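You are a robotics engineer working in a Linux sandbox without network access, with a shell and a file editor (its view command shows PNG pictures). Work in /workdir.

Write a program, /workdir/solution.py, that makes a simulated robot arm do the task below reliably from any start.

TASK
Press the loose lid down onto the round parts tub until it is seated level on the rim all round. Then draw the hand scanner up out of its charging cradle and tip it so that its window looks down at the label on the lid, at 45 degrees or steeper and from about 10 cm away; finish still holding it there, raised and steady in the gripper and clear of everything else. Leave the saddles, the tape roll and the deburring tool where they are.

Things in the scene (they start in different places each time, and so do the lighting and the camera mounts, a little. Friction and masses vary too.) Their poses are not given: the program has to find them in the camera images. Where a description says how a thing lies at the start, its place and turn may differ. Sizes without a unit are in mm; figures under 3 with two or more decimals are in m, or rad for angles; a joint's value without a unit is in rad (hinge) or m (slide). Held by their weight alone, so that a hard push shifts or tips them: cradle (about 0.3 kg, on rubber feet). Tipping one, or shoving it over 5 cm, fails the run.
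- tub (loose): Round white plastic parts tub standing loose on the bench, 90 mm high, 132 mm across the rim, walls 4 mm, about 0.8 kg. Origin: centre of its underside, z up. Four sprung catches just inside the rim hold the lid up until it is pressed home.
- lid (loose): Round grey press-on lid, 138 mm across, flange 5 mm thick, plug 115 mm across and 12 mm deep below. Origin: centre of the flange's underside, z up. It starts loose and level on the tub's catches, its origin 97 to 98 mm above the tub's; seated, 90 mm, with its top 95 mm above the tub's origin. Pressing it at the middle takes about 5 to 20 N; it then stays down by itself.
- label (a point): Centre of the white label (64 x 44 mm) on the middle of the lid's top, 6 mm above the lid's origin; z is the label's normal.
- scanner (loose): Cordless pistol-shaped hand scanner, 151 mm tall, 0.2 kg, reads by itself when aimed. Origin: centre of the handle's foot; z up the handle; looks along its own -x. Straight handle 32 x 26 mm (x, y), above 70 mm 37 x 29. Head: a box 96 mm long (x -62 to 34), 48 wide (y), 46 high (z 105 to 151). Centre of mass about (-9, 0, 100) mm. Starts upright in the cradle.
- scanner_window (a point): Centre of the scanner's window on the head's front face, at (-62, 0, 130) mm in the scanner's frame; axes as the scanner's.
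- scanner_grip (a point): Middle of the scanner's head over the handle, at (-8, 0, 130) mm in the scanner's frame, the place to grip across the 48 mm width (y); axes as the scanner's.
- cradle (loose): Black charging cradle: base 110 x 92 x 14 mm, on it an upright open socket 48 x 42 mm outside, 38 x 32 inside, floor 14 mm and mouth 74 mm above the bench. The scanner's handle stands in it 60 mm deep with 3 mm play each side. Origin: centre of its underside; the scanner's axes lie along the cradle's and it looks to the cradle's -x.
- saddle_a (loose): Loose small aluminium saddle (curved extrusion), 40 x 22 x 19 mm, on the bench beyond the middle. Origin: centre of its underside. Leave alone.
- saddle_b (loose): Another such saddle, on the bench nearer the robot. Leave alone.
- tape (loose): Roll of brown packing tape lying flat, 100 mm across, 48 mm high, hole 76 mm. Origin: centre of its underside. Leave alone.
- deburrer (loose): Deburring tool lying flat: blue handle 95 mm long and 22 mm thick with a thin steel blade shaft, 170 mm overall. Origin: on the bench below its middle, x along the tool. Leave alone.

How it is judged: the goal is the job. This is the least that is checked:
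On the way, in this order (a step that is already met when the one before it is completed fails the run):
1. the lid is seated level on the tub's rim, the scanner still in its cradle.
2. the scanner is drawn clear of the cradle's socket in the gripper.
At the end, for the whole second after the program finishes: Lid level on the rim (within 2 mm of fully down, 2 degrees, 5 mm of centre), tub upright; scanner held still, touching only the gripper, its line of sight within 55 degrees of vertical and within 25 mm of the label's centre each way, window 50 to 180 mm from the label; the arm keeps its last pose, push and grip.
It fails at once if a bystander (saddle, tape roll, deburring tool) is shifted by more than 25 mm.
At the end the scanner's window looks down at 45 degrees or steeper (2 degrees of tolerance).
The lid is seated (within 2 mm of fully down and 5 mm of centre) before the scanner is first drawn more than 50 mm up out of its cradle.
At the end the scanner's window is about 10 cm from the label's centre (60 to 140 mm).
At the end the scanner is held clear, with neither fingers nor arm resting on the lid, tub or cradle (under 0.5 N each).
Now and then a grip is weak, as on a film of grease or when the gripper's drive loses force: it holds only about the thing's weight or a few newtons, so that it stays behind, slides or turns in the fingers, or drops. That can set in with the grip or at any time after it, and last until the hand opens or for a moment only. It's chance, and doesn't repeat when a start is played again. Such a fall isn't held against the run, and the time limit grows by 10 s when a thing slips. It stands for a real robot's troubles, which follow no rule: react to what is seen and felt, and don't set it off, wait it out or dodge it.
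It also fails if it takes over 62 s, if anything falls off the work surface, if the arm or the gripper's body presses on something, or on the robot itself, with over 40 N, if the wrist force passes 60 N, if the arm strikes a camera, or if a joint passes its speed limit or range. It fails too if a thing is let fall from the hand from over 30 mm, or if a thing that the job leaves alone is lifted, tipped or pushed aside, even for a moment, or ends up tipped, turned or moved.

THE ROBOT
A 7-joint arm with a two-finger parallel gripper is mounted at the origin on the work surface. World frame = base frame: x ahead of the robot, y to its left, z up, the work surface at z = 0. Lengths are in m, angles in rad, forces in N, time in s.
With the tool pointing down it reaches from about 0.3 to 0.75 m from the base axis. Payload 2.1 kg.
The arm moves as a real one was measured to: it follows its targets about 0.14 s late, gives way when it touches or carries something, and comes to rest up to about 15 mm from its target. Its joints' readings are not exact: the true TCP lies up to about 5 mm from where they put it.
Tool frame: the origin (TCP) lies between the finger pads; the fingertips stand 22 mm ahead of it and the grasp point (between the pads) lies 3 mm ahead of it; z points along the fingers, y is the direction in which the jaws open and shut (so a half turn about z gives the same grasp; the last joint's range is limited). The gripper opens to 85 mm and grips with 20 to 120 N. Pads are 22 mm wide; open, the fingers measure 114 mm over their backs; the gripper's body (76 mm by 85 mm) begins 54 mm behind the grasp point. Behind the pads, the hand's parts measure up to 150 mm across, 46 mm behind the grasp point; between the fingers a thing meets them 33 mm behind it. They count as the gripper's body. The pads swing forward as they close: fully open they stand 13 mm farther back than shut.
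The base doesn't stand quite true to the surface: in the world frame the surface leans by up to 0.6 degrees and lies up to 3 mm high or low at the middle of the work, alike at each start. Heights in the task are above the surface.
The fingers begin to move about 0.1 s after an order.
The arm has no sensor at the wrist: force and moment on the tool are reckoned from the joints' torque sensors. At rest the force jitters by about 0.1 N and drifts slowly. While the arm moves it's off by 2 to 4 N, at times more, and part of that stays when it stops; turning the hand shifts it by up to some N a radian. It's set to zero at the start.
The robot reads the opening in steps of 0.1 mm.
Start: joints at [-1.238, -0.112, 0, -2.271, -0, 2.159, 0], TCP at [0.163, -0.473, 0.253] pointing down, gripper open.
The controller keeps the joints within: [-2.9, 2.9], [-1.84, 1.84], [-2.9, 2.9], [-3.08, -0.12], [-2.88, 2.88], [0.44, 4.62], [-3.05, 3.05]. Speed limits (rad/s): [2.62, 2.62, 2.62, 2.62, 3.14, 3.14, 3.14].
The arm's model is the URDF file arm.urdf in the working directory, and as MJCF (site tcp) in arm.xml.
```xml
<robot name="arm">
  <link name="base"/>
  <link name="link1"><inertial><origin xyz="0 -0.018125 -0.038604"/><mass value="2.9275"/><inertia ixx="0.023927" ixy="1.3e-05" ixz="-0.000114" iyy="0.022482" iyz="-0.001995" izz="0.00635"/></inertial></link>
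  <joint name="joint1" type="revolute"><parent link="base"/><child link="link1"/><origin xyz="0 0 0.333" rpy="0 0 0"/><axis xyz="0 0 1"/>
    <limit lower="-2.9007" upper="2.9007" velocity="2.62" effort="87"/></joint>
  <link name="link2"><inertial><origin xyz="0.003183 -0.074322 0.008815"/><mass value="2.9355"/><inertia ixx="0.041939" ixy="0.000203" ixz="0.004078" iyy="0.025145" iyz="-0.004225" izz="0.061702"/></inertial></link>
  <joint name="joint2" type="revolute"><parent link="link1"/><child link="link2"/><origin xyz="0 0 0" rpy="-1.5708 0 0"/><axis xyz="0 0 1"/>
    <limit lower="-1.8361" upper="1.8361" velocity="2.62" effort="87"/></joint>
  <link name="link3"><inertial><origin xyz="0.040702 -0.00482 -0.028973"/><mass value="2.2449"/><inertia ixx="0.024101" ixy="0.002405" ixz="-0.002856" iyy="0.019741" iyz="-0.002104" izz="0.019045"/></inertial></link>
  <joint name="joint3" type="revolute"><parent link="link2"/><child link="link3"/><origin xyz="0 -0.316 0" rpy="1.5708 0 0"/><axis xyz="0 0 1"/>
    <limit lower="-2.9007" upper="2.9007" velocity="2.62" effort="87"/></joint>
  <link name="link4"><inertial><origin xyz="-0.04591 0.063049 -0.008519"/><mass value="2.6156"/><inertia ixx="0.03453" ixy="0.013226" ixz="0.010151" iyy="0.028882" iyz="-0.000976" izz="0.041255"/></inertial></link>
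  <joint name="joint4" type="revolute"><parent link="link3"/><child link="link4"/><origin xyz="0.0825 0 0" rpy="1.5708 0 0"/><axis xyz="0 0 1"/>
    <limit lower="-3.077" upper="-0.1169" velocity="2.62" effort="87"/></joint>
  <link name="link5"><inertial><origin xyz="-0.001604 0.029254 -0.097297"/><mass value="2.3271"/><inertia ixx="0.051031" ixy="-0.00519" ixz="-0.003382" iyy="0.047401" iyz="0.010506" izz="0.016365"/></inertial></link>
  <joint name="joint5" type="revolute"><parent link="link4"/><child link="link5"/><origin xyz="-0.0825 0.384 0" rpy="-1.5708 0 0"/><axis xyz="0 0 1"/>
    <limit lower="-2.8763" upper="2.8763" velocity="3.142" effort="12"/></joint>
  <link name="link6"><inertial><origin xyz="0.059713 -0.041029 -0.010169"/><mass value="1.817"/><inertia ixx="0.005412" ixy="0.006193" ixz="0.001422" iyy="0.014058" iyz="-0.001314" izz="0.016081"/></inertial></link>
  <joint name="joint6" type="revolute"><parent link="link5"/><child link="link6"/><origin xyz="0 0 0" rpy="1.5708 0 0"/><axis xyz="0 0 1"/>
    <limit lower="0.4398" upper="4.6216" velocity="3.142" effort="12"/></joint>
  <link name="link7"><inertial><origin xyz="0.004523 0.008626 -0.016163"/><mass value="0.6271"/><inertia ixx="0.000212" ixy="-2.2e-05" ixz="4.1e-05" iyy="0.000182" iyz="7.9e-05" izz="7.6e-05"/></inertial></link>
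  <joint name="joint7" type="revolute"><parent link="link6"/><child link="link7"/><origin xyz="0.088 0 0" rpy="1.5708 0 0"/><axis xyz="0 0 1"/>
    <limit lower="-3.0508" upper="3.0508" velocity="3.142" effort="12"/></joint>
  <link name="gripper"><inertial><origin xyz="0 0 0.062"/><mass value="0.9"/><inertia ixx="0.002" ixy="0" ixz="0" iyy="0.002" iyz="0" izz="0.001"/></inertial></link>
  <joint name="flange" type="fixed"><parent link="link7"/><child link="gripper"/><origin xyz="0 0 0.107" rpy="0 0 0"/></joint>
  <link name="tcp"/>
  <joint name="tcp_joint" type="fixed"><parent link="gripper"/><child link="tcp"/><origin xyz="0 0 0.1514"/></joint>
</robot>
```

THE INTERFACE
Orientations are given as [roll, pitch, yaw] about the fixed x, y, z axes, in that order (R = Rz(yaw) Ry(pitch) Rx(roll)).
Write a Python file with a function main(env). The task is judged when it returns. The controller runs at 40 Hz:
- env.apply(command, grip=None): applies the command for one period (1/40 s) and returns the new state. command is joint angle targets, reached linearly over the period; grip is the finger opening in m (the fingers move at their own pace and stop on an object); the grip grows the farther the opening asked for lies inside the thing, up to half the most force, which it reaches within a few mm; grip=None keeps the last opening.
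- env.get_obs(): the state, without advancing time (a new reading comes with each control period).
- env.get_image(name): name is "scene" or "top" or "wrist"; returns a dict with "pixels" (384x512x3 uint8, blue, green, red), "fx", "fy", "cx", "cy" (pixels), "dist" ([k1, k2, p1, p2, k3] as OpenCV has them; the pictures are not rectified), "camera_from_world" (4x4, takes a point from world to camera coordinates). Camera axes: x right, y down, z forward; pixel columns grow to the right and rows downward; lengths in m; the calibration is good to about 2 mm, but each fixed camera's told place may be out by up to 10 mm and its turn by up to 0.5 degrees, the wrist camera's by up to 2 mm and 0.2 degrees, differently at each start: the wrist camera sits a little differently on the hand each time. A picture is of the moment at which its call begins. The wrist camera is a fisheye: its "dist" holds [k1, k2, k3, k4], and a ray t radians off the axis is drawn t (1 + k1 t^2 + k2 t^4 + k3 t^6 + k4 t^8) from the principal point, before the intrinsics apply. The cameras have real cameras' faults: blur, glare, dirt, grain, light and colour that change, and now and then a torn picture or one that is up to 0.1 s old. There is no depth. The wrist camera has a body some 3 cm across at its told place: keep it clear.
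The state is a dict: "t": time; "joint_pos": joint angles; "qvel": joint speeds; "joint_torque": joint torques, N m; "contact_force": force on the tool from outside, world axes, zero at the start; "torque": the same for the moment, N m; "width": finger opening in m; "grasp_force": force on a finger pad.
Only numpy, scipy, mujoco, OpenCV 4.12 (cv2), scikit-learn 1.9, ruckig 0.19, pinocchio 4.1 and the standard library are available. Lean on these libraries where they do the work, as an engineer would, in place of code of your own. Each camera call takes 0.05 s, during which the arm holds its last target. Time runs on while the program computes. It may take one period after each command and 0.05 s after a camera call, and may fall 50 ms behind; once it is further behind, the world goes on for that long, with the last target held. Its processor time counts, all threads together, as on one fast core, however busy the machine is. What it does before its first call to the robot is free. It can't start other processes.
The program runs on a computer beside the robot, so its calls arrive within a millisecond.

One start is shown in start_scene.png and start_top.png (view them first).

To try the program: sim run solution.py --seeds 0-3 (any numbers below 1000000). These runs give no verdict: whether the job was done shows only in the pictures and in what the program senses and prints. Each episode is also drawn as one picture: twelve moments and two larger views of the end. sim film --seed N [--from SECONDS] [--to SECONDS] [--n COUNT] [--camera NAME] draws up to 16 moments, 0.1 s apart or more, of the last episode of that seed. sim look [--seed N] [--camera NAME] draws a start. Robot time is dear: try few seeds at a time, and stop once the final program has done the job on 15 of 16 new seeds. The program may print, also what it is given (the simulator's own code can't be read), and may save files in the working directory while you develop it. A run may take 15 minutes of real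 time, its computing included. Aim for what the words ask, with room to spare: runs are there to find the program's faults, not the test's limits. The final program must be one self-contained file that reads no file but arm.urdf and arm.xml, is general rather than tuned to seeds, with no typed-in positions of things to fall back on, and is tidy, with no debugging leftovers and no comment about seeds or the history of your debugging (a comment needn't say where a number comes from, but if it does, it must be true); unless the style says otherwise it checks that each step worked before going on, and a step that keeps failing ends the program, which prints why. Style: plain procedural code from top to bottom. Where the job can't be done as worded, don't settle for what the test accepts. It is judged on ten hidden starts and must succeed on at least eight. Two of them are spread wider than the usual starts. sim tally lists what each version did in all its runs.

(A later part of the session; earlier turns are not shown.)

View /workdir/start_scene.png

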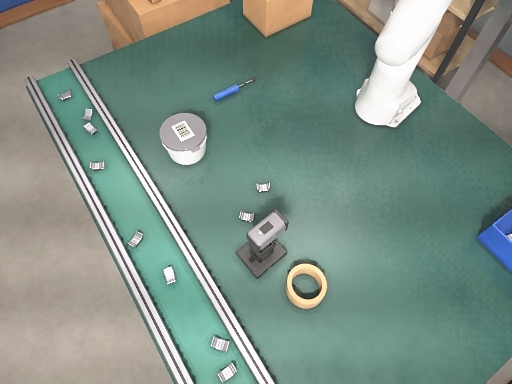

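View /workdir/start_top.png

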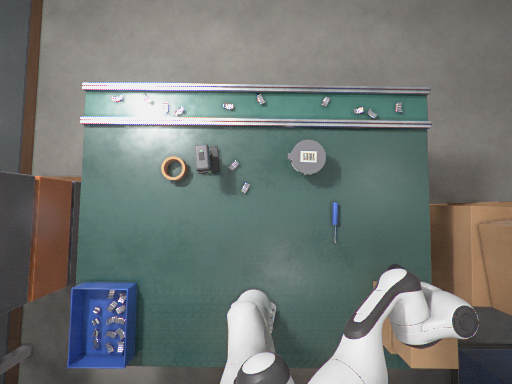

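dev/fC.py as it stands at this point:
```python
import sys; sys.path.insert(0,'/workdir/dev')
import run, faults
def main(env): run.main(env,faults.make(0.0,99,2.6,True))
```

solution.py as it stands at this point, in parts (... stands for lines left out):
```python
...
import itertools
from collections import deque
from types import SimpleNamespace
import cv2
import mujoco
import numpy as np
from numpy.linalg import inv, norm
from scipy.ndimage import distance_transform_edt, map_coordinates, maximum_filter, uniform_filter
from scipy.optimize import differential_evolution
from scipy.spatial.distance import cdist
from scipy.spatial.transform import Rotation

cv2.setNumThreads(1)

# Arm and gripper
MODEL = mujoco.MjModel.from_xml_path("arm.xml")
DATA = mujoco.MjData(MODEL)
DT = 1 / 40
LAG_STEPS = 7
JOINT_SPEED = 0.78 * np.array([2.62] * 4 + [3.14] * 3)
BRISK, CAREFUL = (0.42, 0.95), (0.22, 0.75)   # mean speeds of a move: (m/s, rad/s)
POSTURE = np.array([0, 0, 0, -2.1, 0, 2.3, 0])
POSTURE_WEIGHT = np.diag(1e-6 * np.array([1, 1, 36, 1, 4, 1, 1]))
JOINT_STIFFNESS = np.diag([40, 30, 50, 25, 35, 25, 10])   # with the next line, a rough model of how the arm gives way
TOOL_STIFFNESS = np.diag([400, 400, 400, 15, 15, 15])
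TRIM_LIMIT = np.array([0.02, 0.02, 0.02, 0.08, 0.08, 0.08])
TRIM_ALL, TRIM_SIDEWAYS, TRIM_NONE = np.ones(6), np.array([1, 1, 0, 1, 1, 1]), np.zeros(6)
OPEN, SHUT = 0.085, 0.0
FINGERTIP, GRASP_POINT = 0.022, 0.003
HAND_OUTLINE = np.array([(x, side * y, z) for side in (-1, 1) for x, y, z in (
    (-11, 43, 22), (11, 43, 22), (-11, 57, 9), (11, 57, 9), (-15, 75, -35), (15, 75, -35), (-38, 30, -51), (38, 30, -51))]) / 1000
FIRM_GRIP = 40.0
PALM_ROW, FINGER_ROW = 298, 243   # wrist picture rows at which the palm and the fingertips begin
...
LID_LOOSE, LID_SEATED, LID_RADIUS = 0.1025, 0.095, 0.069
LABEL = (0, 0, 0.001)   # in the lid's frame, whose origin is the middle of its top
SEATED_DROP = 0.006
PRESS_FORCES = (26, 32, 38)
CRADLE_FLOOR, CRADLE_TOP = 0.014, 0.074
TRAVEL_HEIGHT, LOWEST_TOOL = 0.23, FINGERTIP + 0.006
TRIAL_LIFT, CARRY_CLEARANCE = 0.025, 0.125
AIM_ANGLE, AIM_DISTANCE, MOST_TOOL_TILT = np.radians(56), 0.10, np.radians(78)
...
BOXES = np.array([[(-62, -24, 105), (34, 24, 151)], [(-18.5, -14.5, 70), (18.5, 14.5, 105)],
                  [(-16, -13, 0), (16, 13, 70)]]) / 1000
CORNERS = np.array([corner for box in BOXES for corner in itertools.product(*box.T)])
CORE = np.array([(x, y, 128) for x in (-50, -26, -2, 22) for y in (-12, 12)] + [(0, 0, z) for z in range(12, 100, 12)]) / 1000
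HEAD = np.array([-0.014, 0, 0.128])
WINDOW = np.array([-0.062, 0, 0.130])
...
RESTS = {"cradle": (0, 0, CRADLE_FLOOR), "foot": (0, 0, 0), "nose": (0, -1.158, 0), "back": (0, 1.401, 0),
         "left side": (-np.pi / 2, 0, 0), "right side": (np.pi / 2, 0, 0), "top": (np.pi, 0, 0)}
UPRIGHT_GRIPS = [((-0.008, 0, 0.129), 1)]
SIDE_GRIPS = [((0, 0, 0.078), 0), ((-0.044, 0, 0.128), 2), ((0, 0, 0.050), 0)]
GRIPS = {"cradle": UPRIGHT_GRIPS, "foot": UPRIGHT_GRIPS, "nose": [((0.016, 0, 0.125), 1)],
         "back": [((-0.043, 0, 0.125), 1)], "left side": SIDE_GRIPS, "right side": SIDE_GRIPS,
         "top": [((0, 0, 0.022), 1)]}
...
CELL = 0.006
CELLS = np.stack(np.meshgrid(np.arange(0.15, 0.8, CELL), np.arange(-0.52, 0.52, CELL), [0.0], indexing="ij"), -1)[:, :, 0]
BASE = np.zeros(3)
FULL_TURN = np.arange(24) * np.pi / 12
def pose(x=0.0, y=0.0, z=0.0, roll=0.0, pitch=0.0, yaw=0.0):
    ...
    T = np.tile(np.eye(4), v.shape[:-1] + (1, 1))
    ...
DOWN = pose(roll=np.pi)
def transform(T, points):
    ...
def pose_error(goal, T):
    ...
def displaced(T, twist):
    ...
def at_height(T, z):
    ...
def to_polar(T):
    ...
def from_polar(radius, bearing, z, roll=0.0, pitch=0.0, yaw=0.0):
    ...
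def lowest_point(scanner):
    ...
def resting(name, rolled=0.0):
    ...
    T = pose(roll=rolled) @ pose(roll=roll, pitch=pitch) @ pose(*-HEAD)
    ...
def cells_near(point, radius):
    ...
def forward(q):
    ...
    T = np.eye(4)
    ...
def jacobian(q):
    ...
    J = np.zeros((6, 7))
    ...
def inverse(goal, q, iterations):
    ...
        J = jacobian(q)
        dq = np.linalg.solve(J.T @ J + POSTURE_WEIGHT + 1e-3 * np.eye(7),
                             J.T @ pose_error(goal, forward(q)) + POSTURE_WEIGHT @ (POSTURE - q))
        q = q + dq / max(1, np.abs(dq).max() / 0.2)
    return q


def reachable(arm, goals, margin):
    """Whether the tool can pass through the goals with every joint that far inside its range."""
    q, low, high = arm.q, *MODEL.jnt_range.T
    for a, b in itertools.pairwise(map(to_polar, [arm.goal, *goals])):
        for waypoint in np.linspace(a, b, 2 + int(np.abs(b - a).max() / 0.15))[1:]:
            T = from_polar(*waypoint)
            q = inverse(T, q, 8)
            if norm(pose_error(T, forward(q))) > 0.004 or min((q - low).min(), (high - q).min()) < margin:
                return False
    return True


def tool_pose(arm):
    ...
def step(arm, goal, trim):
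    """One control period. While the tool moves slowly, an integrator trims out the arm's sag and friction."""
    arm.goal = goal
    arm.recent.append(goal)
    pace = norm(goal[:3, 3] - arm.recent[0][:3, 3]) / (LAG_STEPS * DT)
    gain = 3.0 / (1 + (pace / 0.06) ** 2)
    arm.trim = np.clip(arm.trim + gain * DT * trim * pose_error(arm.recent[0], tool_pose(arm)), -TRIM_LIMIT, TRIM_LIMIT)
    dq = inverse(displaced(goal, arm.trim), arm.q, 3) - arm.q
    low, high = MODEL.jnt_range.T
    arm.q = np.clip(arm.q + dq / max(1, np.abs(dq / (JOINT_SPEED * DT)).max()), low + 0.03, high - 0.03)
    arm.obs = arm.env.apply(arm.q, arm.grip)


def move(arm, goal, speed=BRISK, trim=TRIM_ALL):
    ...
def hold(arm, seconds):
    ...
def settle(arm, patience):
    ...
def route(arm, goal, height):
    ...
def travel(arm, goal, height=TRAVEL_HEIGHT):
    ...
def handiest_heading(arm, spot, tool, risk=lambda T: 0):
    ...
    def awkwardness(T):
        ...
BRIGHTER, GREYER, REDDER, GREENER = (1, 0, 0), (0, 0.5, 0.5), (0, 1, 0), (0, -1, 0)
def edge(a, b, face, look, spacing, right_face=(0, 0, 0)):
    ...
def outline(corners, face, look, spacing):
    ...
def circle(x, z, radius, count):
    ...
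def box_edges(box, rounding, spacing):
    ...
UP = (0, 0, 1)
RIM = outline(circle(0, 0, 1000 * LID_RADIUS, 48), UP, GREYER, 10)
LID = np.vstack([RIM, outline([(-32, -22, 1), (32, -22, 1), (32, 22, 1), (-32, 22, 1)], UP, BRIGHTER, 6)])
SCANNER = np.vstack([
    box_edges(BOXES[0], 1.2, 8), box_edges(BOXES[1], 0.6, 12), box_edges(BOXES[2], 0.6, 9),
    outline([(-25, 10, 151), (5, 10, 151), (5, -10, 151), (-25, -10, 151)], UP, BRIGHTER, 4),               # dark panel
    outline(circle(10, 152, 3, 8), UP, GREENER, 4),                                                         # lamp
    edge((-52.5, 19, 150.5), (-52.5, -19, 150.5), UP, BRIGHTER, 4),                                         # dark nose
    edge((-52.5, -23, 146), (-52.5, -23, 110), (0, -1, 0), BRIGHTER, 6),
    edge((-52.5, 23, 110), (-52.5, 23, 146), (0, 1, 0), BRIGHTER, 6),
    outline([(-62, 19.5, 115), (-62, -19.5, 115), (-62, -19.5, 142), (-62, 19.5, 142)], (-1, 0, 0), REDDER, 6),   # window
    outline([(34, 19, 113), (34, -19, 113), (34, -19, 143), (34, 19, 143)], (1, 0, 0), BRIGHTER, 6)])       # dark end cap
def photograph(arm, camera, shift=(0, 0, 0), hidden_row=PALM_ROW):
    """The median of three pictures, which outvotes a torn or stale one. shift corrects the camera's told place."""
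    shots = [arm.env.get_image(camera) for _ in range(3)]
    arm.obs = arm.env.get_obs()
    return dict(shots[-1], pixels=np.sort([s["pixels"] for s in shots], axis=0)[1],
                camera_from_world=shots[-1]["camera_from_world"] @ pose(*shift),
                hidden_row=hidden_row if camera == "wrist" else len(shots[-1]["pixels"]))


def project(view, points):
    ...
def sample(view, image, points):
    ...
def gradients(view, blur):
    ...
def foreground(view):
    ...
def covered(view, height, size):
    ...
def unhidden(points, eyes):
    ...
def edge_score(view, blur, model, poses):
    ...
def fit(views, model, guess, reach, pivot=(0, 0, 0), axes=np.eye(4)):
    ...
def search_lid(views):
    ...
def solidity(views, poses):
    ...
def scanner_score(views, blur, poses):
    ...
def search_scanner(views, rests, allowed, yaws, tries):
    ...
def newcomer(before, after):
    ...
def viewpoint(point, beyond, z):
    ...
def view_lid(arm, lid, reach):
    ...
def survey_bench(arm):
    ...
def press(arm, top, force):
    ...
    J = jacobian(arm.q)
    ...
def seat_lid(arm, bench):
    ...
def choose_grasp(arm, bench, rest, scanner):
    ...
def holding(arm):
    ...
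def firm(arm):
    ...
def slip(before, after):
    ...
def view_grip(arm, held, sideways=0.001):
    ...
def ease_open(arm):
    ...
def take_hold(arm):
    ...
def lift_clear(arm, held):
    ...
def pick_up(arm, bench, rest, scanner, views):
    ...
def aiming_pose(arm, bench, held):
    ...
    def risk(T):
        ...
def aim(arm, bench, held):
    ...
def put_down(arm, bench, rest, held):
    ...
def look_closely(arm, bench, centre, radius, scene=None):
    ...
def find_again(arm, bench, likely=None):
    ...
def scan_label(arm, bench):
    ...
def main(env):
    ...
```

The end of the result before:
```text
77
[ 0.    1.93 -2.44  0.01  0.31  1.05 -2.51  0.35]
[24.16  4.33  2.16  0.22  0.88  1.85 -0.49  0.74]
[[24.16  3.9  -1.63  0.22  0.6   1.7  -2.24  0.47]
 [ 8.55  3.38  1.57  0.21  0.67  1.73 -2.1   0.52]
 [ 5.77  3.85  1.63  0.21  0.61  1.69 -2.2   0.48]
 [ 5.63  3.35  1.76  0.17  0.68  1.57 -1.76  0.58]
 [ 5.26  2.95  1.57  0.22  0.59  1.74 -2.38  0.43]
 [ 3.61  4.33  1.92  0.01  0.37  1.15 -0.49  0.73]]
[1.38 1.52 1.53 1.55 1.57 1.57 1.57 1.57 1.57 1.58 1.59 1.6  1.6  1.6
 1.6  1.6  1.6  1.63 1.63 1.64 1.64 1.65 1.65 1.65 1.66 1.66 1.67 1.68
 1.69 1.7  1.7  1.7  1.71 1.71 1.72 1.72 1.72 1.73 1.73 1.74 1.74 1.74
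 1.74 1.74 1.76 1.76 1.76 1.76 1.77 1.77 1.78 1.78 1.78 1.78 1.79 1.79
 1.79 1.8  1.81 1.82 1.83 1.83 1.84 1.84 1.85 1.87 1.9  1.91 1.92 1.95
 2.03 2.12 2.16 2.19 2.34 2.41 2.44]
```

```bash
cd /workdir; python - <<'E'
s=open('solution.py').read()
def rep(a,b):
    global s
    assert a in s,a
    s=s.replace(a,b)
rep("DT = 1 / 40\n","JOINT_LOW, JOINT_HIGH = MODEL.jnt_range.T.copy()\nJOINT_HIGH[3] = -0.55   # keeps the elbow from locking straight\nDT = 1 / 40\n")
rep("    q, low, high = arm.q, *MODEL.jnt_range.T\n","    q = arm.q\n")
rep("min((q - low).min(), (high - q).min())","np.minimum(q - JOINT_LOW, JOINT_HIGH - q).min()")
rep("    low, high = MODEL.jnt_range.T\n    arm.q = np.clip(arm.q + dq / max(1, np.abs(dq / (JOINT_SPEED * DT)).max()), low + 0.03, high - 0.03)","    dq /= max(1, np.abs(dq / (JOINT_SPEED * DT)).max())\n    arm.q = np.clip(arm.q + dq, JOINT_LOW + 0.03, JOINT_HIGH - 0.03)")
open('solution.py','w').write(s)
E
python dev/kin.py | head -4; sed -n '/^# -* the lid/,$p' solution.py; awk 'length>125' solution.py
```

```text
77
[ 0.    1.93 -2.44  0.05  0.31  1.05 -2.51  0.35]
[24.16  3.9   2.16  0.22  0.96  1.85 -0.82  0.74]
[[24.16  3.9  -1.63  0.22  0.6   1.7  -2.24  0.47]
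# ---------------------------------------------------------------- the lid

def viewpoint(point, beyond, z):
    """A tool pose somewhat beyond a point, which brings the wrist camera, on the base's side of the hand, over it."""
    return from_polar(np.clip(norm(point[:2]) + beyond, 0.35, 0.75), np.arctan2(point[1], point[0]), z)


def view_lid(arm, lid, reach):
    move(arm, viewpoint(lid[:3, 3], 0.04, TRAVEL_HEIGHT - 0.01))
    settle(arm, 0.6)
    view = photograph(arm, "wrist")
    lid, _ = fit([view], RIM, lid, (reach, reach, 0.012, 0, 0, 0))
    turned = lid @ pose(yaw=np.arange(0, np.pi, 0.1))
    return fit([view], LID, turned[edge_score(view, 2.0, LID, turned).argmax()], (0.002, 0.002, 0.004, 0, 0, 0.1))


def survey_bench(arm):
    """Find the lid, line up the fixed cameras on it, then find the scanner and map what else lies about."""
    for _ in range(3):
        views = {camera: photograph(arm, camera) for camera in ("top", "scene")}
        lid, score = search_lid(list(views.values()))
        if score > 0.2:
            lid, score = view_lid(arm, lid, 0.035)
            if score > 0.4:
                break
    else:
        raise RuntimeError("the lid was not found")
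    shifts = {}
    for camera, view in views.items():
        shifts[camera] = fit([view], RIM, lid, (0.035, 0.035, 0, 0, 0, 0))[0][:3, 3] - lid[:3, 3]
        view["camera_from_world"] = view["camera_from_world"] @ pose(*shifts[camera])
    _, scanner, _ = search_scanner(list(views.values()), ["cradle"], ~cells_near(lid[:3, 3], 0.12), np.arange(-1.2, 1.3, 0.3), 3)
    top, scene = [sample(v, foreground(v), CELLS + (0, 0, 0.01)) > 0.3 for v in views.values()]
    heights = 0.05 * (top & maximum_filter(scene, 5))
    heights[cells_near(scanner[:3, 3], 0.032)] = CRADLE_TOP
    heights[cells_near(lid[:3, 3], LID_RADIUS + CELL)] = LID_SEATED
    room = CELL * distance_transform_edt((heights == 0) & cells_near(BASE, 0.74) & ~cells_near(BASE, 0.25))
    return SimpleNamespace(lid=lid, cradle=scanner, views=list(views.values()), shifts=shifts, heights=heights, room=room)


def press(arm, top, force):
    """Push straight down on a surface. The arm gives way on a slant, which would drag the lid aside and jam it, so the
    target leads along that slant and yields to any sideways force. Returns the tool's heights while it pressed."""
    start, free = arm.goal, []
    for _ in range(80):
        step(arm, pose(z=-0.03 * DT) @ arm.goal, TRIM_SIDEWAYS)
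        free.append(arm.obs["contact_force"])
        if tool_pose(arm)[2, 3] < top + FINGERTIP + 0.005 or free[-1][2] - free[0][2] > 6:
            break
    J = jacobian(arm.q)
    lead_per_newton = -(J @ np.linalg.solve(JOINT_STIFFNESS + J.T @ TOOL_STIFFNESS @ J, J.T))[:, 2]
    zero, recent, heights, rate = np.median(free, 0), deque([0.0], 4), [], 18
    for _ in range(round((force + 20) / rate / DT)):
        felt = arm.obs["contact_force"] - zero
        recent.append(felt[2])
        if felt[2] > 4:
            heights.append(tool_pose(arm)[2, 3])
        if min(recent) > force - 3:
            break
        yielding = 0.002 * np.r_[np.clip(felt[:2], -5, 5), 0, 0, 0, 0]
        step(arm, displaced(arm.goal, DT * (rate * lead_per_newton + yielding)), TRIM_NONE)
    hold(arm, 0.3)
    move(arm, start, trim=TRIM_NONE)
    return heights


def seat_lid(arm, bench):
    """Press until the lid is seen to stay down by the height of the catches; the travel felt settles a close call."""
    loose, heights = bench.lid[2, 3], []
    arm.grip = SHUT
    for force in PRESS_FORCES:
        radius, bearing, top = to_polar(bench.lid @ DOWN)[:3]
        move(arm, from_polar(radius, bearing, top + FINGERTIP + 0.018))
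        settle(arm, 1.0)
        heights += press(arm, top, force)
        lid, score = view_lid(arm, bench.lid, 0.015)
        if score < 0.4 or not heights:
            continue
        bench.lid = lid
        seen, felt = loose - lid[2, 3], np.ptp(heights)
        print(f"pressed with {force} N: the lid went down {1000 * seen:.1f} mm as seen, {1000 * felt:.1f} mm as felt")
        if seen > SEATED_DROP or (felt > SEATED_DROP and seen > SEATED_DROP - 0.0015):
            return
    raise RuntimeError("the lid would not seat")


# ---------------------------------------------------------------- the scanner

def choose_grasp(arm, bench, rest, scanner):
    """The tool pose for gripping the scanner from above that keeps the hand clear of other things."""
    obstacles, heights = CELLS[bench.heights > 0, :2], bench.heights[bench.heights > 0]
    options = []
    for (rank, (point, axis)), sign in itertools.product(enumerate(GRIPS[rest]), (1, -1)):
        jaw = sign * scanner[:3, axis]
        approach = jaw[2] * jaw - UP
        approach /= norm(approach)
        T = np.eye(4)
        T[:3] = np.c_[np.cross(jaw, approach), jaw, approach, transform(scanner, point) - GRASP_POINT * approach]
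        T[2, 3] = max(T[2, 3], LOWEST_TOOL)
        hand = transform(T, HAND_OUTLINE)
        room = cdist(hand[:, :2], obstacles)[hand[:, 2:] < heights + 0.005].min(initial=0.02)
        camera_sees_markings = -T[:3, 0] @ scanner[:3, :3] @ (-0.5, 0, 1) > 0
        if room > CELL * 0.75:
            options.append((200 * room - rank + camera_sees_markings - 0.3 * abs(to_polar(T)[5]), T))
    for _, T in sorted(options, key=lambda option: -option[0]):
        if reachable(arm, route(arm, T, TRAVEL_HEIGHT), 0.08):
            return T
    raise RuntimeError("the hand cannot get at the scanner where it lies")


def holding(arm):
    return arm.obs["width"] > 0.02


def firm(arm):
    return holding(arm) and arm.obs["grasp_force"] > FIRM_GRIP


def slip(before, after):
    """How far the scanner slid (m) and turned (rad) between the pads."""
    error = pose_error(inv(after), inv(before))
    return norm(error[:3]), norm(error[3:])


def view_grip(arm, held, sideways=0.001):
    """Where the wrist camera now sees the scanner in the hand, and the picture."""
    view, tool = photograph(arm, "wrist"), tool_pose(arm)
    pivot = transform(inv(held), (0, 0, GRASP_POINT))
    best, score = fit([view], SCANNER, tool @ held, (0.005, sideways, 0.005, 0, 0.08, 0), pivot, tool)
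    far, far_score = fit([view], SCANNER, tool @ held, (0.025, sideways, 0.03, 0, 0.8, 0), pivot, tool)
    if far_score > score + 0.03:
        best, score = far, far_score
    better = score > max(0.2, edge_score(view, 1.0, SCANNER, (tool @ held)[None])[0] + 0.02)
    return (inv(tool) @ best if better else held), view


def ease_open(arm):
    """Open the fingers gently at first, so that the scanner settles."""
    for opening in arm.obs["width"] + np.linspace(-0.004, 0.004, 16):
        arm.grip = float(np.clip(opening, SHUT, OPEN))
        hold(arm, DT)
    arm.grip = OPEN
    hold(arm, 0.45)


def take_hold(arm):
    """Close the fingers, once more if the grip feels weak. Returns whether it is firm."""
    for _ in range(2):
        arm.grip = SHUT
        hold(arm, 0.8)
        if firm(arm):
            return True
        print(f"the grip is weak ({arm.obs['grasp_force']:.0f} N): opening again")
        ease_open(arm)
    return False


def lift_clear(arm, held):
    """Raise the scanner above everything on the bench, further if it slides on the way. Returns held."""
    for _ in range(2):
        missing = CARRY_CLEARANCE - lowest_point(arm.goal @ held)
        if missing > 0.008 and holding(arm):
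            move(arm, pose(z=missing) @ arm.goal, CAREFUL)
            hold(arm, 0.1)
            held, _ = view_grip(arm, held)
    return held


def pick_up(arm, bench, rest, scanner, views):
    """Grip the scanner, try the grip with a short lift, then lift it clear. Returns held, or None if the scanner is not
    where it was thought to be."""
    planned = inv(choose_grasp(arm, bench, rest, scanner)) @ scanner
    arm.grip = OPEN
    for attempt in range(4):
        travel(arm, pose(z=0.08) @ scanner @ inv(planned), TRAVEL_HEIGHT if attempt == 0 else 0)
        settle(arm, 0.6)
        seen, score = fit(views + [photograph(arm, "wrist")], SCANNER, scanner, (0.025, 0.025, 0.005, 0, 0, 0.5), HEAD)
        if score < 0.28:
            return None
        offset, scanner, views = pose_error(seen, scanner), seen, []
        if norm(offset[:2]) > 0.012 or abs(offset[5]) > 0.2:
            continue
        grasp = scanner @ inv(planned)
        grasp[2, 3] = max(grasp[2, 3], LOWEST_TOOL)
        move(arm, grasp)
        settle(arm, 1.0)
        if not take_hold(arm):
            continue
        gripped, _ = view_grip(arm, planned, 0.005)
        move(arm, pose(z=TRIAL_LIFT) @ grasp)
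        hold(arm, 0.2)
        held, _ = view_grip(arm, gripped)
        slid = slip(gripped, held)[0]
        if firm(arm) and slid < 0.004:
            return lift_clear(arm, held)
        print(f"the grip gave way ({arm.obs['grasp_force']:.0f} N, slid {1000 * slid:.0f} mm): taking hold again")
        if holding(arm):
            move(arm, pose(z=min(slid, TRIAL_LIFT)) @ grasp, trim=TRIM_NONE)
        ease_open(arm)
    raise RuntimeError("no firm grip could be had on the scanner")


def aiming_pose(arm, bench, held):
    """The tool pose, as upright as may be, that points the window at the label; None if it would lean too far. A
    scanner that slips out tumbles away from the tub, so that side should be clear bench."""
    label = transform(bench.lid, LABEL)

    def risk(T):
        away = (transform(T @ held, CORE.mean(0)) - label)[:2]
        strip = label[:2] + np.outer(np.linspace(0.15, 0.33, 7), away / norm(away))
        room = map_coordinates(bench.room, ((strip - CELLS[0, 0, :2]) / CELL).T, order=0)
        return 3 * (1 - np.minimum(room / 0.06, 1).mean())

    sight = -(DOWN @ held)[:3, 0]
    axis = np.cross(UP, sight)
    tool = displaced(DOWN, np.r_[0, 0, 0, axis / norm(axis) * (AIM_ANGLE - np.arcsin(-sight[2]))])
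    if np.arccos(-tool[2, 2]) > MOST_TOOL_TILT:
        return None
    tool[:3, 3] = (0, 0, label[2]) - transform(tool @ held, WINDOW - (AIM_DISTANCE, 0, 0))
    return handiest_heading(arm, label, tool, risk)


def aim(arm, bench, held):
    """Point the scanner at the label and check the aim by the wrist camera. Returns (done, held)."""
    gripped, slips = held, 0
    for _ in range(4):
        goal = aiming_pose(arm, bench, held)
        if goal is None or not firm(arm) or slips > 1 or slip(gripped, held)[0] > 0.015:
            return False, held
        move(arm, goal, CAREFUL)
        settle(arm, 1.2)
        if not holding(arm):
            return False, held
        before, (held, view) = held, view_grip(arm, held)
        slid, turned = slip(before, held)
        if slid > 0.003 or turned > 0.05:
            print(f"the scanner slid {1000 * slid:.0f} mm and turned {np.degrees(turned):.0f} degrees in the fingers")
            slips += 1
            continue
        if edge_score(view, 1.0, SCANNER, (tool_pose(arm) @ held)[None])[0] < 0.15:
            print("the scanner is not seen in the hand")
            slips += 1
            continue
        lid, score = fit([view], LID, bench.lid, (0.02, 0.02, 0.004, 0, 0, 0.15))
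        if score > 0.45:
            bench.lid = lid
        hold(arm, DT)
        scanner = tool_pose(arm) @ held
        to_label = transform(inv(scanner) @ bench.lid, LABEL) - WINDOW
        angle, miss = np.arcsin(scanner[2, 0]), norm(to_label[1:])
        if firm(arm) and miss < 0.01 and abs(angle - AIM_ANGLE) < 0.08 and abs(norm(to_label) - AIM_DISTANCE) < 0.012:
            print(f"aimed: {np.degrees(angle):.0f} degrees down, {1000 * norm(to_label):.0f} mm from the label, "
                  f"{1000 * miss:.0f} mm off its centre")
            return True, held
    return False, held


def put_down(arm, bench, rest, held):
    """Set the scanner down on a clear part of the bench, to take a new grip. One picked up off its back, with the
    window facing the palm, is set down rolled over so that it ends on its side. Returns its pose on release."""
    cost = 0.05 * norm(CELLS[..., :2] - arm.goal[:2, 3], axis=-1) - np.minimum(bench.room, 0.12)
    cost[np.abs(CELLS[..., 1]) > CELLS[..., 0]] = np.inf
    spot = CELLS.reshape(-1, 3)[cost.argmin()]
    lying = resting(rest, 0.8 if rest == "back" else 0)
    above = handiest_heading(arm, spot, pose(z=CARRY_CLEARANCE) @ lying @ inv(held))
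    target = pose(z=-CARRY_CLEARANCE) @ above @ held
    move(arm, above, CAREFUL)
    for gap in (0.015, -0.002):
        if holding(arm):
            hold(arm, 0.2)
            held, _ = view_grip(arm, held)
            move(arm, pose(z=gap) @ target @ inv(held), CAREFUL)
            settle(arm, 0.6)
    ease_open(arm)
    move(arm, arm.goal @ pose(z=-0.08))
    return target


def look_closely(arm, bench, centre, radius, scene=None):
    """How and where the scanner rests near a point: (rest, pose, views), or None."""
    travel(arm, viewpoint(centre, 0.08, TRAVEL_HEIGHT + 0.02))
    settle(arm, 0.4)
    close = photograph(arm, "wrist", hidden_row=FINGER_ROW)
    views = [close, scene or photograph(arm, "scene", bench.shifts["scene"])]
    rests = [rest for rest in RESTS if rest != "cradle" or norm((bench.cradle[:3, 3] - centre)[:2]) < radius]
    rest, scanner, score = search_scanner(views, rests, cells_near(centre, radius), FULL_TURN, 1)
    leaning, _ = fit(views, SCANNER, scanner, (0.012, 0.012, 0.025, 0.35, 0.35, 0.15), HEAD)
    leaning_score = scanner_score(views, 1.0, leaning[None])[0]
    if leaning_score > score + 0.06:
        scanner, score = leaning, leaning_score
    if score < 0.5:
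        return None
    print(f"the scanner rests on: {rest}")
    return rest, scanner, [close]


def find_again(arm, bench, likely=None):
    """Look for the scanner where it is likely to be, if that is known. Otherwise swing the arm aside and see what has
    changed on the bench; if nothing has, the scanner should be in its cradle."""
    arm.grip = OPEN
    found = None if likely is None else look_closely(arm, bench, likely, 0.13)
    for bearing in (-0.75, 1.1):
        if found is None:
            travel(arm, from_polar(0.5, bearing, 0.3))
            hold(arm, 0.2)
            views = [photograph(arm, camera, shift) for camera, shift in bench.shifts.items()]
            spot = newcomer(bench.views, views)
            found = look_closely(arm, bench, bench.cradle[:3, 3] if spot is None else spot, 0.1, views[1])
    if found is None:
        raise RuntimeError("the scanner was not found")
    return found


def scan_label(arm, bench):
    rest, scanner, views = "cradle", bench.cradle, []
    for _ in range(6):
        held = pick_up(arm, bench, rest, scanner, views)
        if held is None:
            print("the scanner is not where it was expected")
            rest, scanner, views = find_again(arm, bench, transform(scanner, HEAD))
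            continue
        if rest != "back":
            done, held = aim(arm, bench, held)
            if done:
                return
        if not holding(arm):
            print("the scanner has dropped")
            rest, scanner, views = find_again(arm, bench)
            continue
        print("setting the scanner down for a new grip")
        rest, views = "foot" if rest == "cradle" else rest, []
        scanner = put_down(arm, bench, rest, held)
        if rest == "back":
            rest, scanner, views = find_again(arm, bench, transform(scanner, HEAD))
    raise RuntimeError("the scanner could not be held steady over the label")


def main(env):
    obs = env.get_obs()
    q = np.array(obs["joint_pos"])
    arm = SimpleNamespace(env=env, obs=obs, q=q, goal=forward(q), recent=deque([forward(q)], LAG_STEPS),
                          trim=np.zeros(6), grip=OPEN)
    try:
        bench = survey_bench(arm)
        seat_lid(arm, bench)
        scan_label(arm, bench)
    except RuntimeError as reason:
        print(f"stopped: {reason}")
    (-11, 43, 22), (11, 43, 22), (-11, 57, 9), (11, 57, 9), (-15, 75, -35), (15, 75, -35), (-38, 30, -51), (38, 30, -51))]) / 1000
CORE = np.array([(x, y, 128) for x in (-50, -26, -2, 22) for y in (-12, 12)] + [(0, 0, z) for z in range(12, 100, 12)]) / 1000
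    _, scanner, _ = search_scanner(list(views.values()), ["cradle"], ~cells_near(lid[:3, 3], 0.12), np.arange(-1.2, 1.3, 0.3), 3)
```

```bash
cd /workdir; python - <<'E'
s=open('solution.py').read()
def rep(a,b):
    global s
    assert a in s,a
    s=s.replace(a,b)
rep('''    shots = [arm.env.get_image(camera) for _ in range(3)]
    arm.obs = arm.env.get_obs()
''','''    shots = []
    for _ in range(3):
        arm.obs = arm.env.get_obs()
        shots.append(arm.env.get_image(camera))
''')
rep('''(15, 75, -35), (-38, 30, -51)''','''(15, 75, -35),\n    (-38, 30, -51)''')
rep("for y in (-12, 12)] + [(0, 0, z)","for y in (-12, 12)]\n                + [(0, 0, z)")
rep('''    _, scanner, _ = search_scanner(list(views.values()), ["cradle"], ~cells_near(lid[:3, 3], 0.12), np.arange(-1.2, 1.3, 0.3), 3)''','''    towards_robot = np.arange(-1.2, 1.3, 0.3)
    _, scanner, _ = search_scanner(list(views.values()), ["cradle"], ~cells_near(lid[:3, 3], 0.12), towards_robot, 3)''')
rep('''    """Find the lid, line up the fixed cameras on it, then find the scanner and map what else lies about."""''','''    """Find the lid, line up the fixed cameras on it, then find the scanner in its cradle. Also map, for each cell, the
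    height to allow for what lies there and the clear room around it."""''')
rep("def scan_label(arm, bench):\n",'def scan_label(arm, bench):\n    """Pick the scanner up and aim it; after a slip or a drop, take it up again from wherever it then rests."""\n')
rep("def reachable(arm, goals, margin):","def reachable(arm, goals, margin):")
open('solution.py','w').write(s)
E
sim run solution.py --seeds 100-115 | grep -v -e printed
```

```text
seed 100: ran (25.9 s, 1.8 s of it while the program computed)
  peaks (forces smoothed over 0.04 s; joint_speed as a share of its limit): {'wrist_N': 26.0, 'joint_speed': 0.52}
    pressed with 26 N: the lid went down 7.5 mm as seen, 7.2 mm as felt
    aimed: 56 degrees down, 95 mm from the label, 3 mm off its centre
seed 101: ran (24.17 s, 2.0 s of it while the program computed)
  peaks (forces smoothed over 0.04 s; joint_speed as a share of its limit): {'wrist_N': 25.46, 'joint_speed': 0.63}
    pressed with 26 N: the lid went down 7.4 mm as seen, 7.2 mm as felt
    aimed: 56 degrees down, 99 mm from the label, 6 mm off its centre
seed 102: ran (25.83 s, 1.73 s of it while the program computed)
  peaks (forces smoothed over 0.04 s; joint_speed as a share of its limit): {'wrist_N': 31.31, 'joint_speed': 0.49}
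    pressed with 26 N: the lid went down 6.6 mm as seen, 7.6 mm as felt
    aimed: 56 degrees down, 96 mm from the label, 4 mm off its centre
seed 103: ran (24.84 s, 1.89 s of it while the program computed)
  peaks (forces smoothed over 0.04 s; joint_speed as a share of its limit): {'wrist_N': 26.83, 'joint_speed': 0.78}
    pressed with 26 N: the lid went down 7.4 mm as seen, 7.2 mm as felt
    aimed: 56 degrees down, 99 mm from the label, 1 mm off its centre
seed 104: ran (25.79 s, 1.97 s of it while the program computed)
  peaks (forces smoothed over 0.04 s; joint_speed as a share of its limit): {'wrist_N': 26.21, 'joint_speed': 0.78}
    pressed with 26 N: the lid went down 7.2 mm as seen, 7.0 mm as felt
    aimed: 56 degrees down, 100 mm from the label, 3 mm off its centre
seed 105: ran (26.45 s, 1.77 s of it while the program computed)
  peaks (forces smoothed over 0.04 s; joint_speed as a share of its limit): {'wrist_N': 26.02, 'joint_speed': 0.46}
    pressed with 26 N: the lid went down 6.9 mm as seen, 7.1 mm as felt
    aimed: 56 degrees down, 99 mm from the label, 0 mm off its centre
seed 106: ran (24.54 s, 2.04 s of it while the program computed)
  peaks (forces smoothed over 0.04 s; joint_speed as a share of its limit): {'wrist_N': 25.72, 'joint_speed': 0.58}
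    pressed with 26 N: the lid went down 6.3 mm as seen, 7.4 mm as felt
    aimed: 56 degrees down, 101 mm from the label, 5 mm off its centre
seed 107: ran (23.95 s, 1.88 s of it while the program computed)
  peaks (forces smoothed over 0.04 s; joint_speed as a share of its limit): {'wrist_N': 24.48, 'joint_speed': 0.52}
    pressed with 26 N: the lid went down 7.5 mm as seen, 7.0 mm as felt
    aimed: 56 degrees down, 98 mm from the label, 1 mm off its centre
seed 108: ran (26.87 s, 1.79 s of it while the program computed)
  peaks (forces smoothed over 0.04 s; joint_speed as a share of its limit): {'wrist_N': 25.71, 'joint_speed': 0.42}
    pressed with 26 N: the lid went down 6.8 mm as seen, 7.4 mm as felt
    the grip is weak (28 N): opening again
    aimed: 57 degrees down, 94 mm from the label, 1 mm off its centre
seed 109: ran (23.8 s, 1.95 s of it while the program computed)
  peaks (forces smoothed over 0.04 s; joint_speed as a share of its limit): {'wrist_N': 24.11, 'joint_speed': 0.6}
    pressed with 26 N: the lid went down 7.7 mm as seen, 7.0 mm as felt
    aimed: 56 degrees down, 99 mm from the label, 2 mm off its centre
seed 110: ran (26.26 s, 2.28 s of it while the program computed)
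  peaks (forces smoothed over 0.04 s; joint_speed as a share of its limit): {'wrist_N': 25.83, 'joint_speed': 0.79}
    pressed with 26 N: the lid went down 7.5 mm as seen, 7.3 mm as felt
    aimed: 56 degrees down, 98 mm from the label, 2 mm off its centre
seed 111: ran (31.99 s, 2.37 s of it while the program computed)
  peaks (forces smoothed over 0.04 s; joint_speed as a share of its limit): {'wrist_N': 26.74, 'joint_speed': 0.72}
    pressed with 26 N: the lid went down 6.8 mm as seen, 7.4 mm as felt
    the grip gave way (40 N, slid 0 mm): taking hold again
    aimed: 56 degrees down, 96 mm from the label, 0 mm off its centre
seed 112: ran (26.88 s, 1.76 s of it while the program computed)
  peaks (forces smoothed over 0.04 s; joint_speed as a share of its limit): {'wrist_N': 25.54, 'joint_speed': 0.78}
    pressed with 26 N: the lid went down 7.2 mm as seen, 7.2 mm as felt
    aimed: 56 degrees down, 97 mm from the label, 2 mm off its centre
seed 113: ran (25.62 s, 2.07 s of it while the program computed)
  peaks (forces smoothed over 0.04 s; joint_speed as a share of its limit): {'wrist_N': 26.42, 'joint_speed': 0.7}
    pressed with 26 N: the lid went down 6.8 mm as seen, 7.3 mm as felt
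    aimed: 56 degrees down, 101 mm from the label, 1 mm off its centre
seed 114: ran (25.73 s, 1.81 s of it while the program computed)
  peaks (forces smoothed over 0.04 s; joint_speed as a share of its limit): {'wrist_N': 28.92, 'joint_speed': 0.78}
    pressed with 26 N: the lid went down 6.7 mm as seen, 7.4 mm as felt
    aimed: 56 degrees down, 95 mm from the label, 2 mm off its centre
seed 115: ran (24.51 s, 2.03 s of it while the program computed)
  peaks (forces smoothed over 0.04 s; joint_speed as a share of its limit): {'wrist_N': 33.79, 'joint_speed': 0.78}
    pressed with 26 N: the lid went down 6.6 mm as seen, 7.7 mm as felt
    aimed: 56 degrees down, 98 mm from the label, 4 mm off its centre
seed 100 drawn, picture: /workdir/pics/film_74_100.png
seed 101 drawn, picture: /workdir/pics/film_74_101.png
seed 102 drawn, picture: /workdir/pics/film_74_102.png
seed 103 drawn, picture: /workdir/pics/film_74_103.png
seed 104 drawn, picture: /workdir/pics/film_74_104.png
seed 105 drawn, picture: /workdir/pics/film_74_105.png
seed 106 drawn, picture: /workdir/pics/film_74_106.png
seed 107 drawn, picture: /workdir/pics/film_74_107.png
seed 108 drawn, picture: /workdir/pics/film_74_108.png
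seed 109 drawn, picture: /workdir/pics/film_74_109.png
seed 110 drawn, picture: /workdir/pics/film_74_110.png
seed 111 drawn, picture: /workdir/pics/film_74_111.png
seed 112 drawn, picture: /workdir/pics/film_74_112.png
seed 113 drawn, picture: /workdir/pics/film_74_113.png
seed 114 drawn, picture: /workdir/pics/film_74_114.png
seed 115 drawn, picture: /workdir/pics/film_74_115.png
16 run
```

```bash
cd /workdir; python - <<'E'
import cv2,numpy as np
t=[]
for s in range(100,116):
    im=cv2.imread(f'pics/film_74_{s}.png')
    a=np.vstack([im[0:225,0:300][10:190,30:270],im[450:675,900:1200][10:190,30:270]])
    b=cv2.resize(im[675:,150:450],(240,360))
    c=np.hstack([a,b]); cv2.putText(c,str(s),(4,20),0,.6,(0,255,255),2); t.append(c)
cv2.imwrite('m.png',np.vstack([np.hstack(t[i:i+4]) for i in range(0,16,4)]))
E
sim tally | tail -30; grep -n -i -e seed -e "dev/" -e "import sys" solution.py; wc -l solution.py
```

View /workdir/m.png

View /workdir/pics/film_74_111.png

```text
versions 1-6: 38 runs
version 7, dev/fB.py: 5 runs, on seeds 12,15-16; peak wrist force 26 N, highest fall 104 mm, largest shift of a thing to be left alone 149 mm
version 8, dev/fC.py: 1 runs, on seeds 14; peak wrist force 26 N, highest fall 0 mm, largest shift of a thing to be left alone 0 mm
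version 9, dev/fC.py: 2 runs, on seeds 17-18; peak wrist force 25 N, highest fall 0 mm, largest shift of a thing to be left alone 0 mm
version 10, dev/fA.py: 2 runs, on seeds 19-20; peak wrist force 27 N, highest fall 117 mm, largest shift of a thing to be left alone 25 mm
version 11, dev/fC.py: 2 runs, on seeds 17-18; peak wrist force 25 N, highest fall 0 mm, largest shift of a thing to be left alone 0 mm
version 12, dev/fD.py: 2 runs, on seeds 21-22; peak wrist force 27 N, highest fall 0 mm, largest shift of a thing to be left alone 0 mm
version 13, dev/fC.py: 2 runs, on seeds 17-18; peak wrist force 26 N, highest fall 102 mm, largest shift of a thing to be left alone 0 mm
version 14, dev/fN.py: 1 runs, on seeds 23; peak wrist force 26 N, highest fall 0 mm, largest shift of a thing to be left alone 0 mm
version 15, dev/fK.py: 1 runs, on seeds 24; peak wrist force 25 N, highest fall 11 mm, largest shift of a thing to be left alone 0 mm
version 16, dev/fN.py: 1 runs, on seeds 23; peak wrist force 25 N, highest fall 0 mm, largest shift of a thing to be left alone 0 mm
version 17, dev/fK.py: 1 runs, on seeds 24; peak wrist force 24 N, highest fall 1 mm, largest shift of a thing to be left alone 0 mm
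version 18, solution.py as it stands: 16 runs, on seeds 100-115; peak wrist force 34 N, highest fall 0 mm, largest shift of a thing to be left alone 0 mm
404:            polish=False, vectorized=True, updating="deferred", seed=0)
810 solution.py
```

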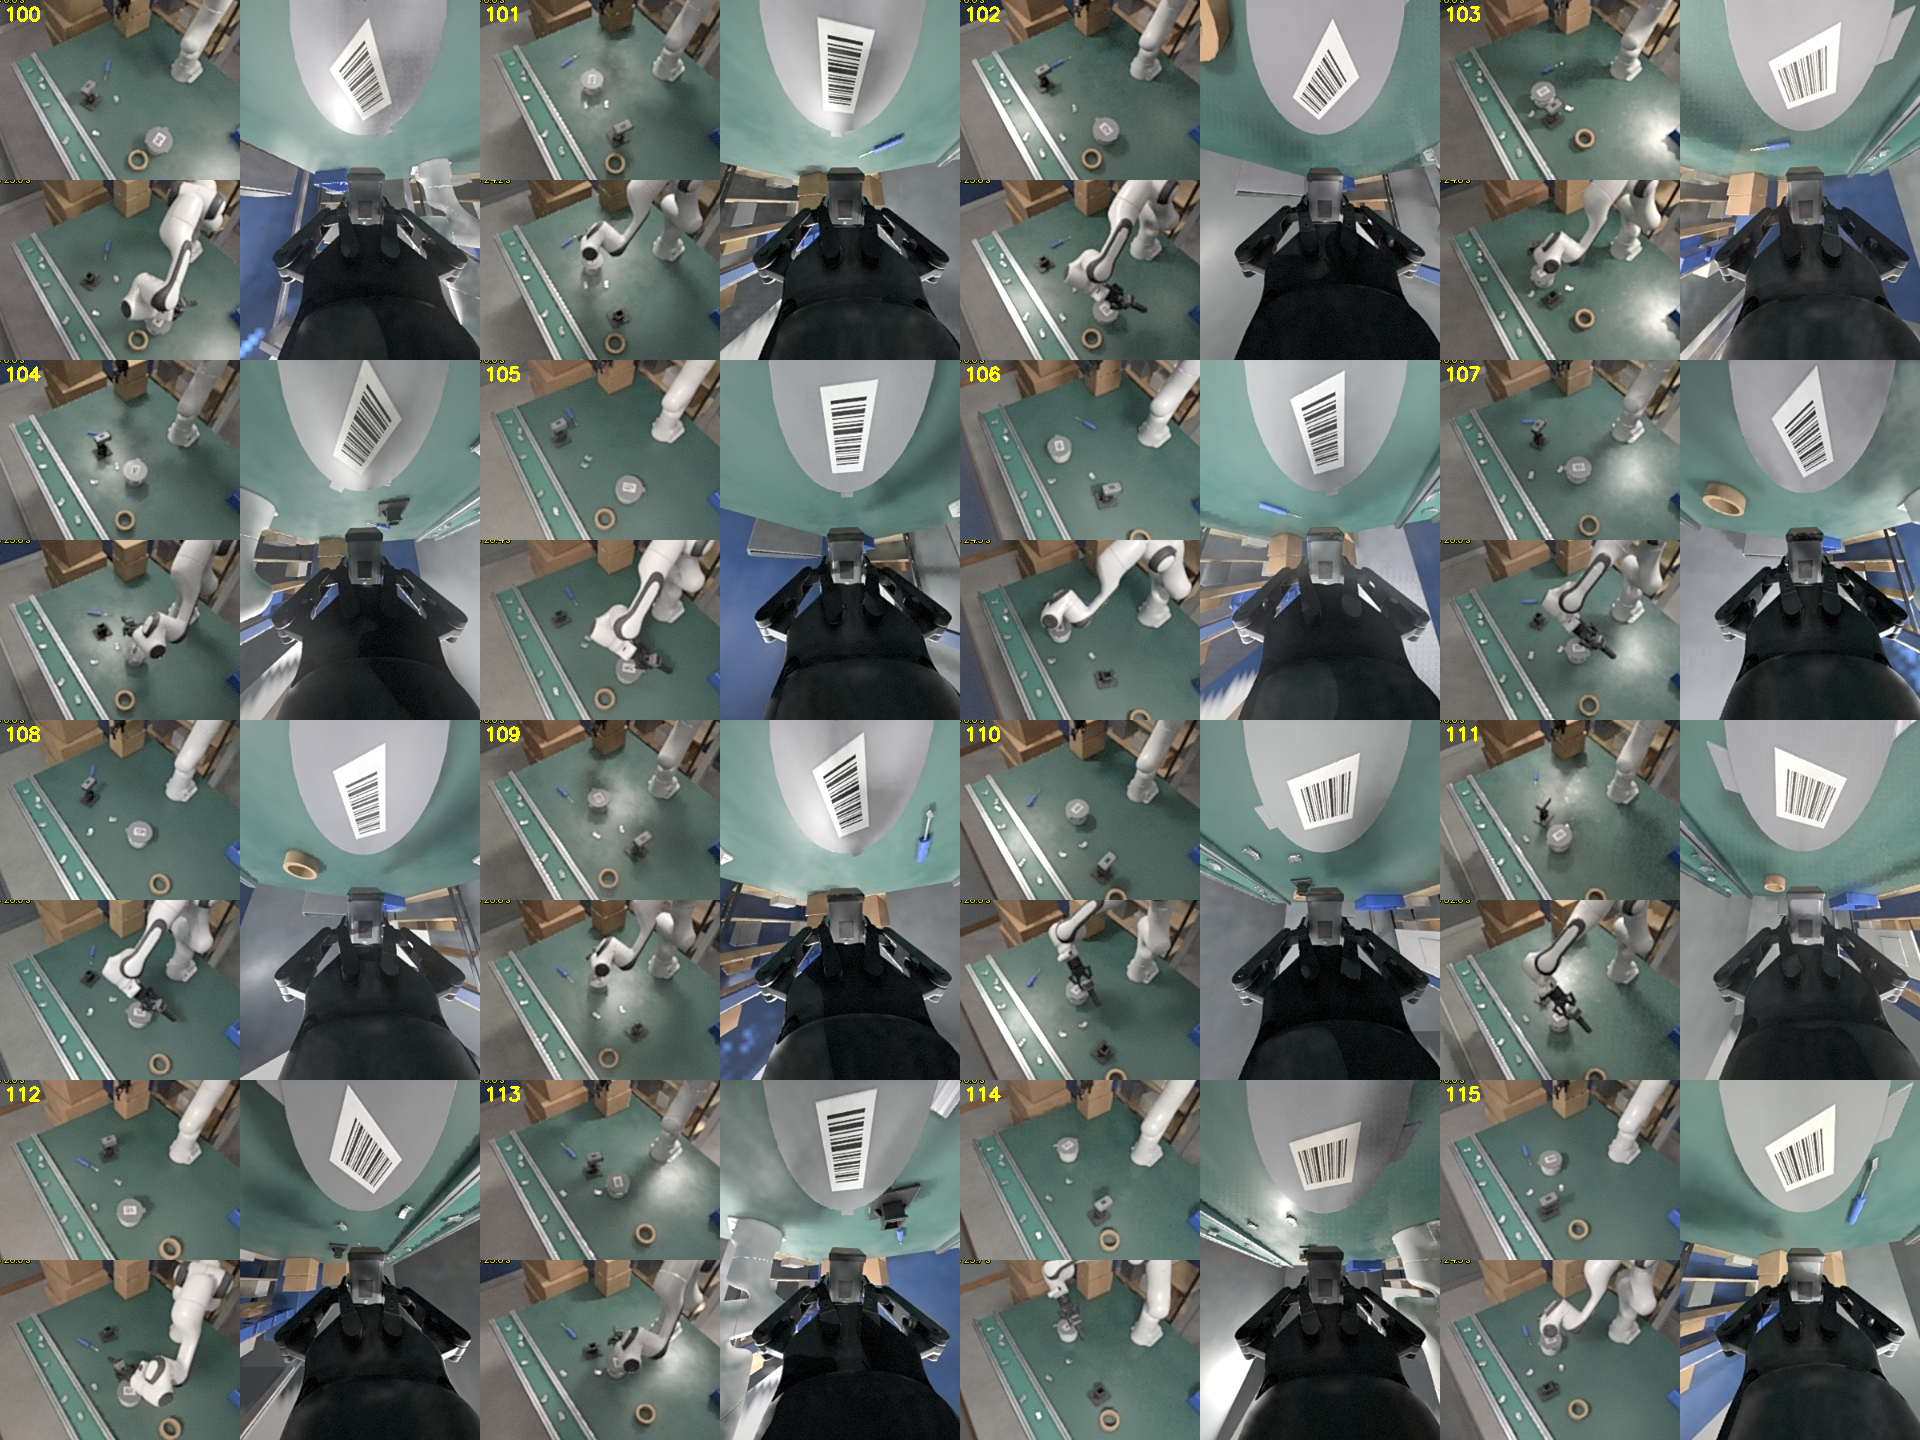

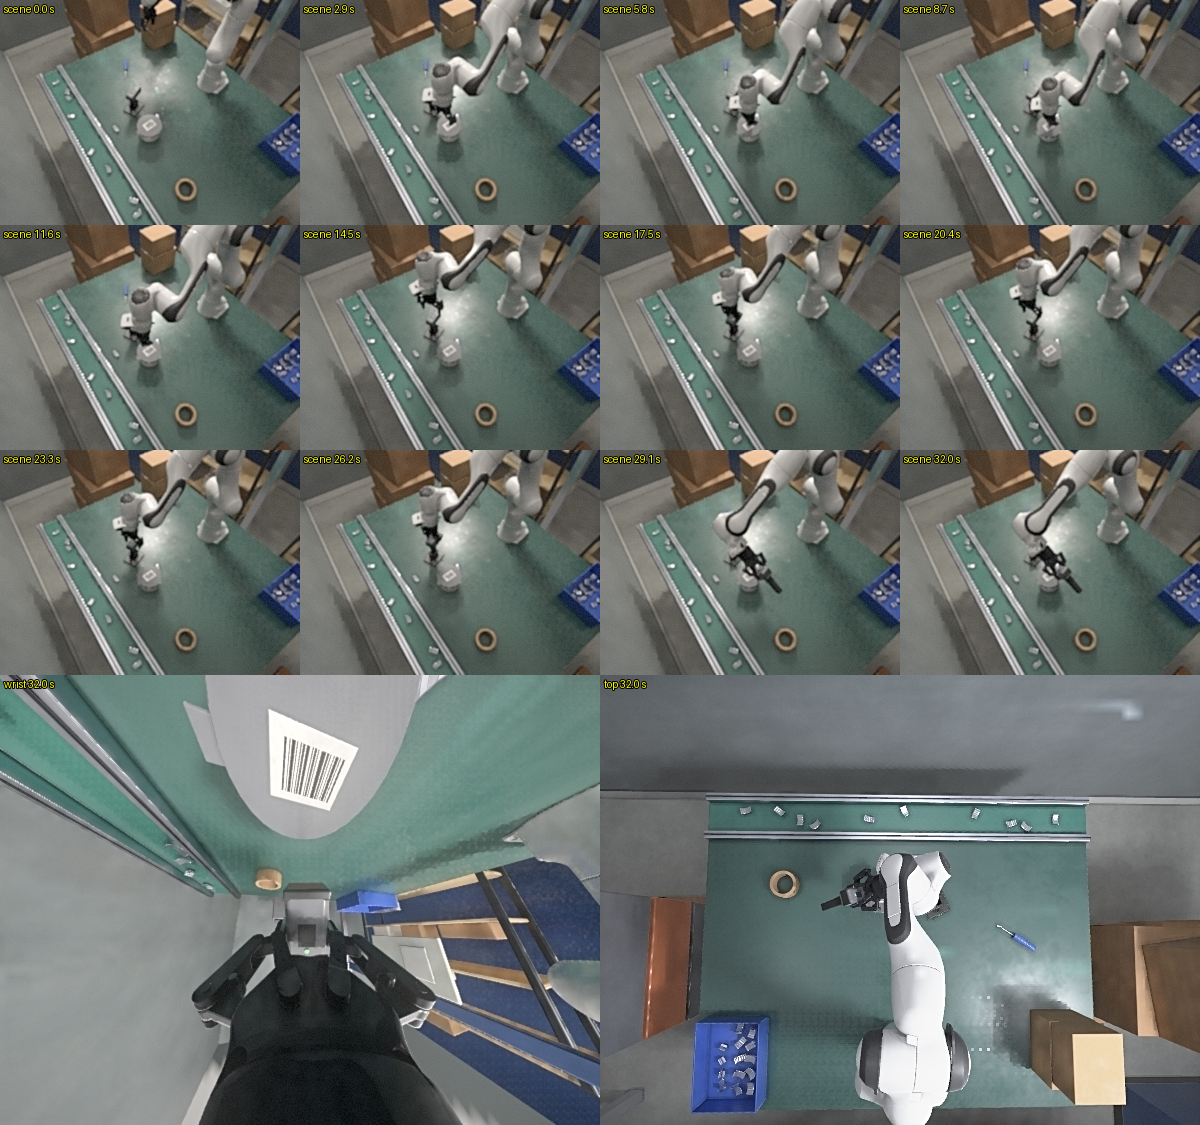

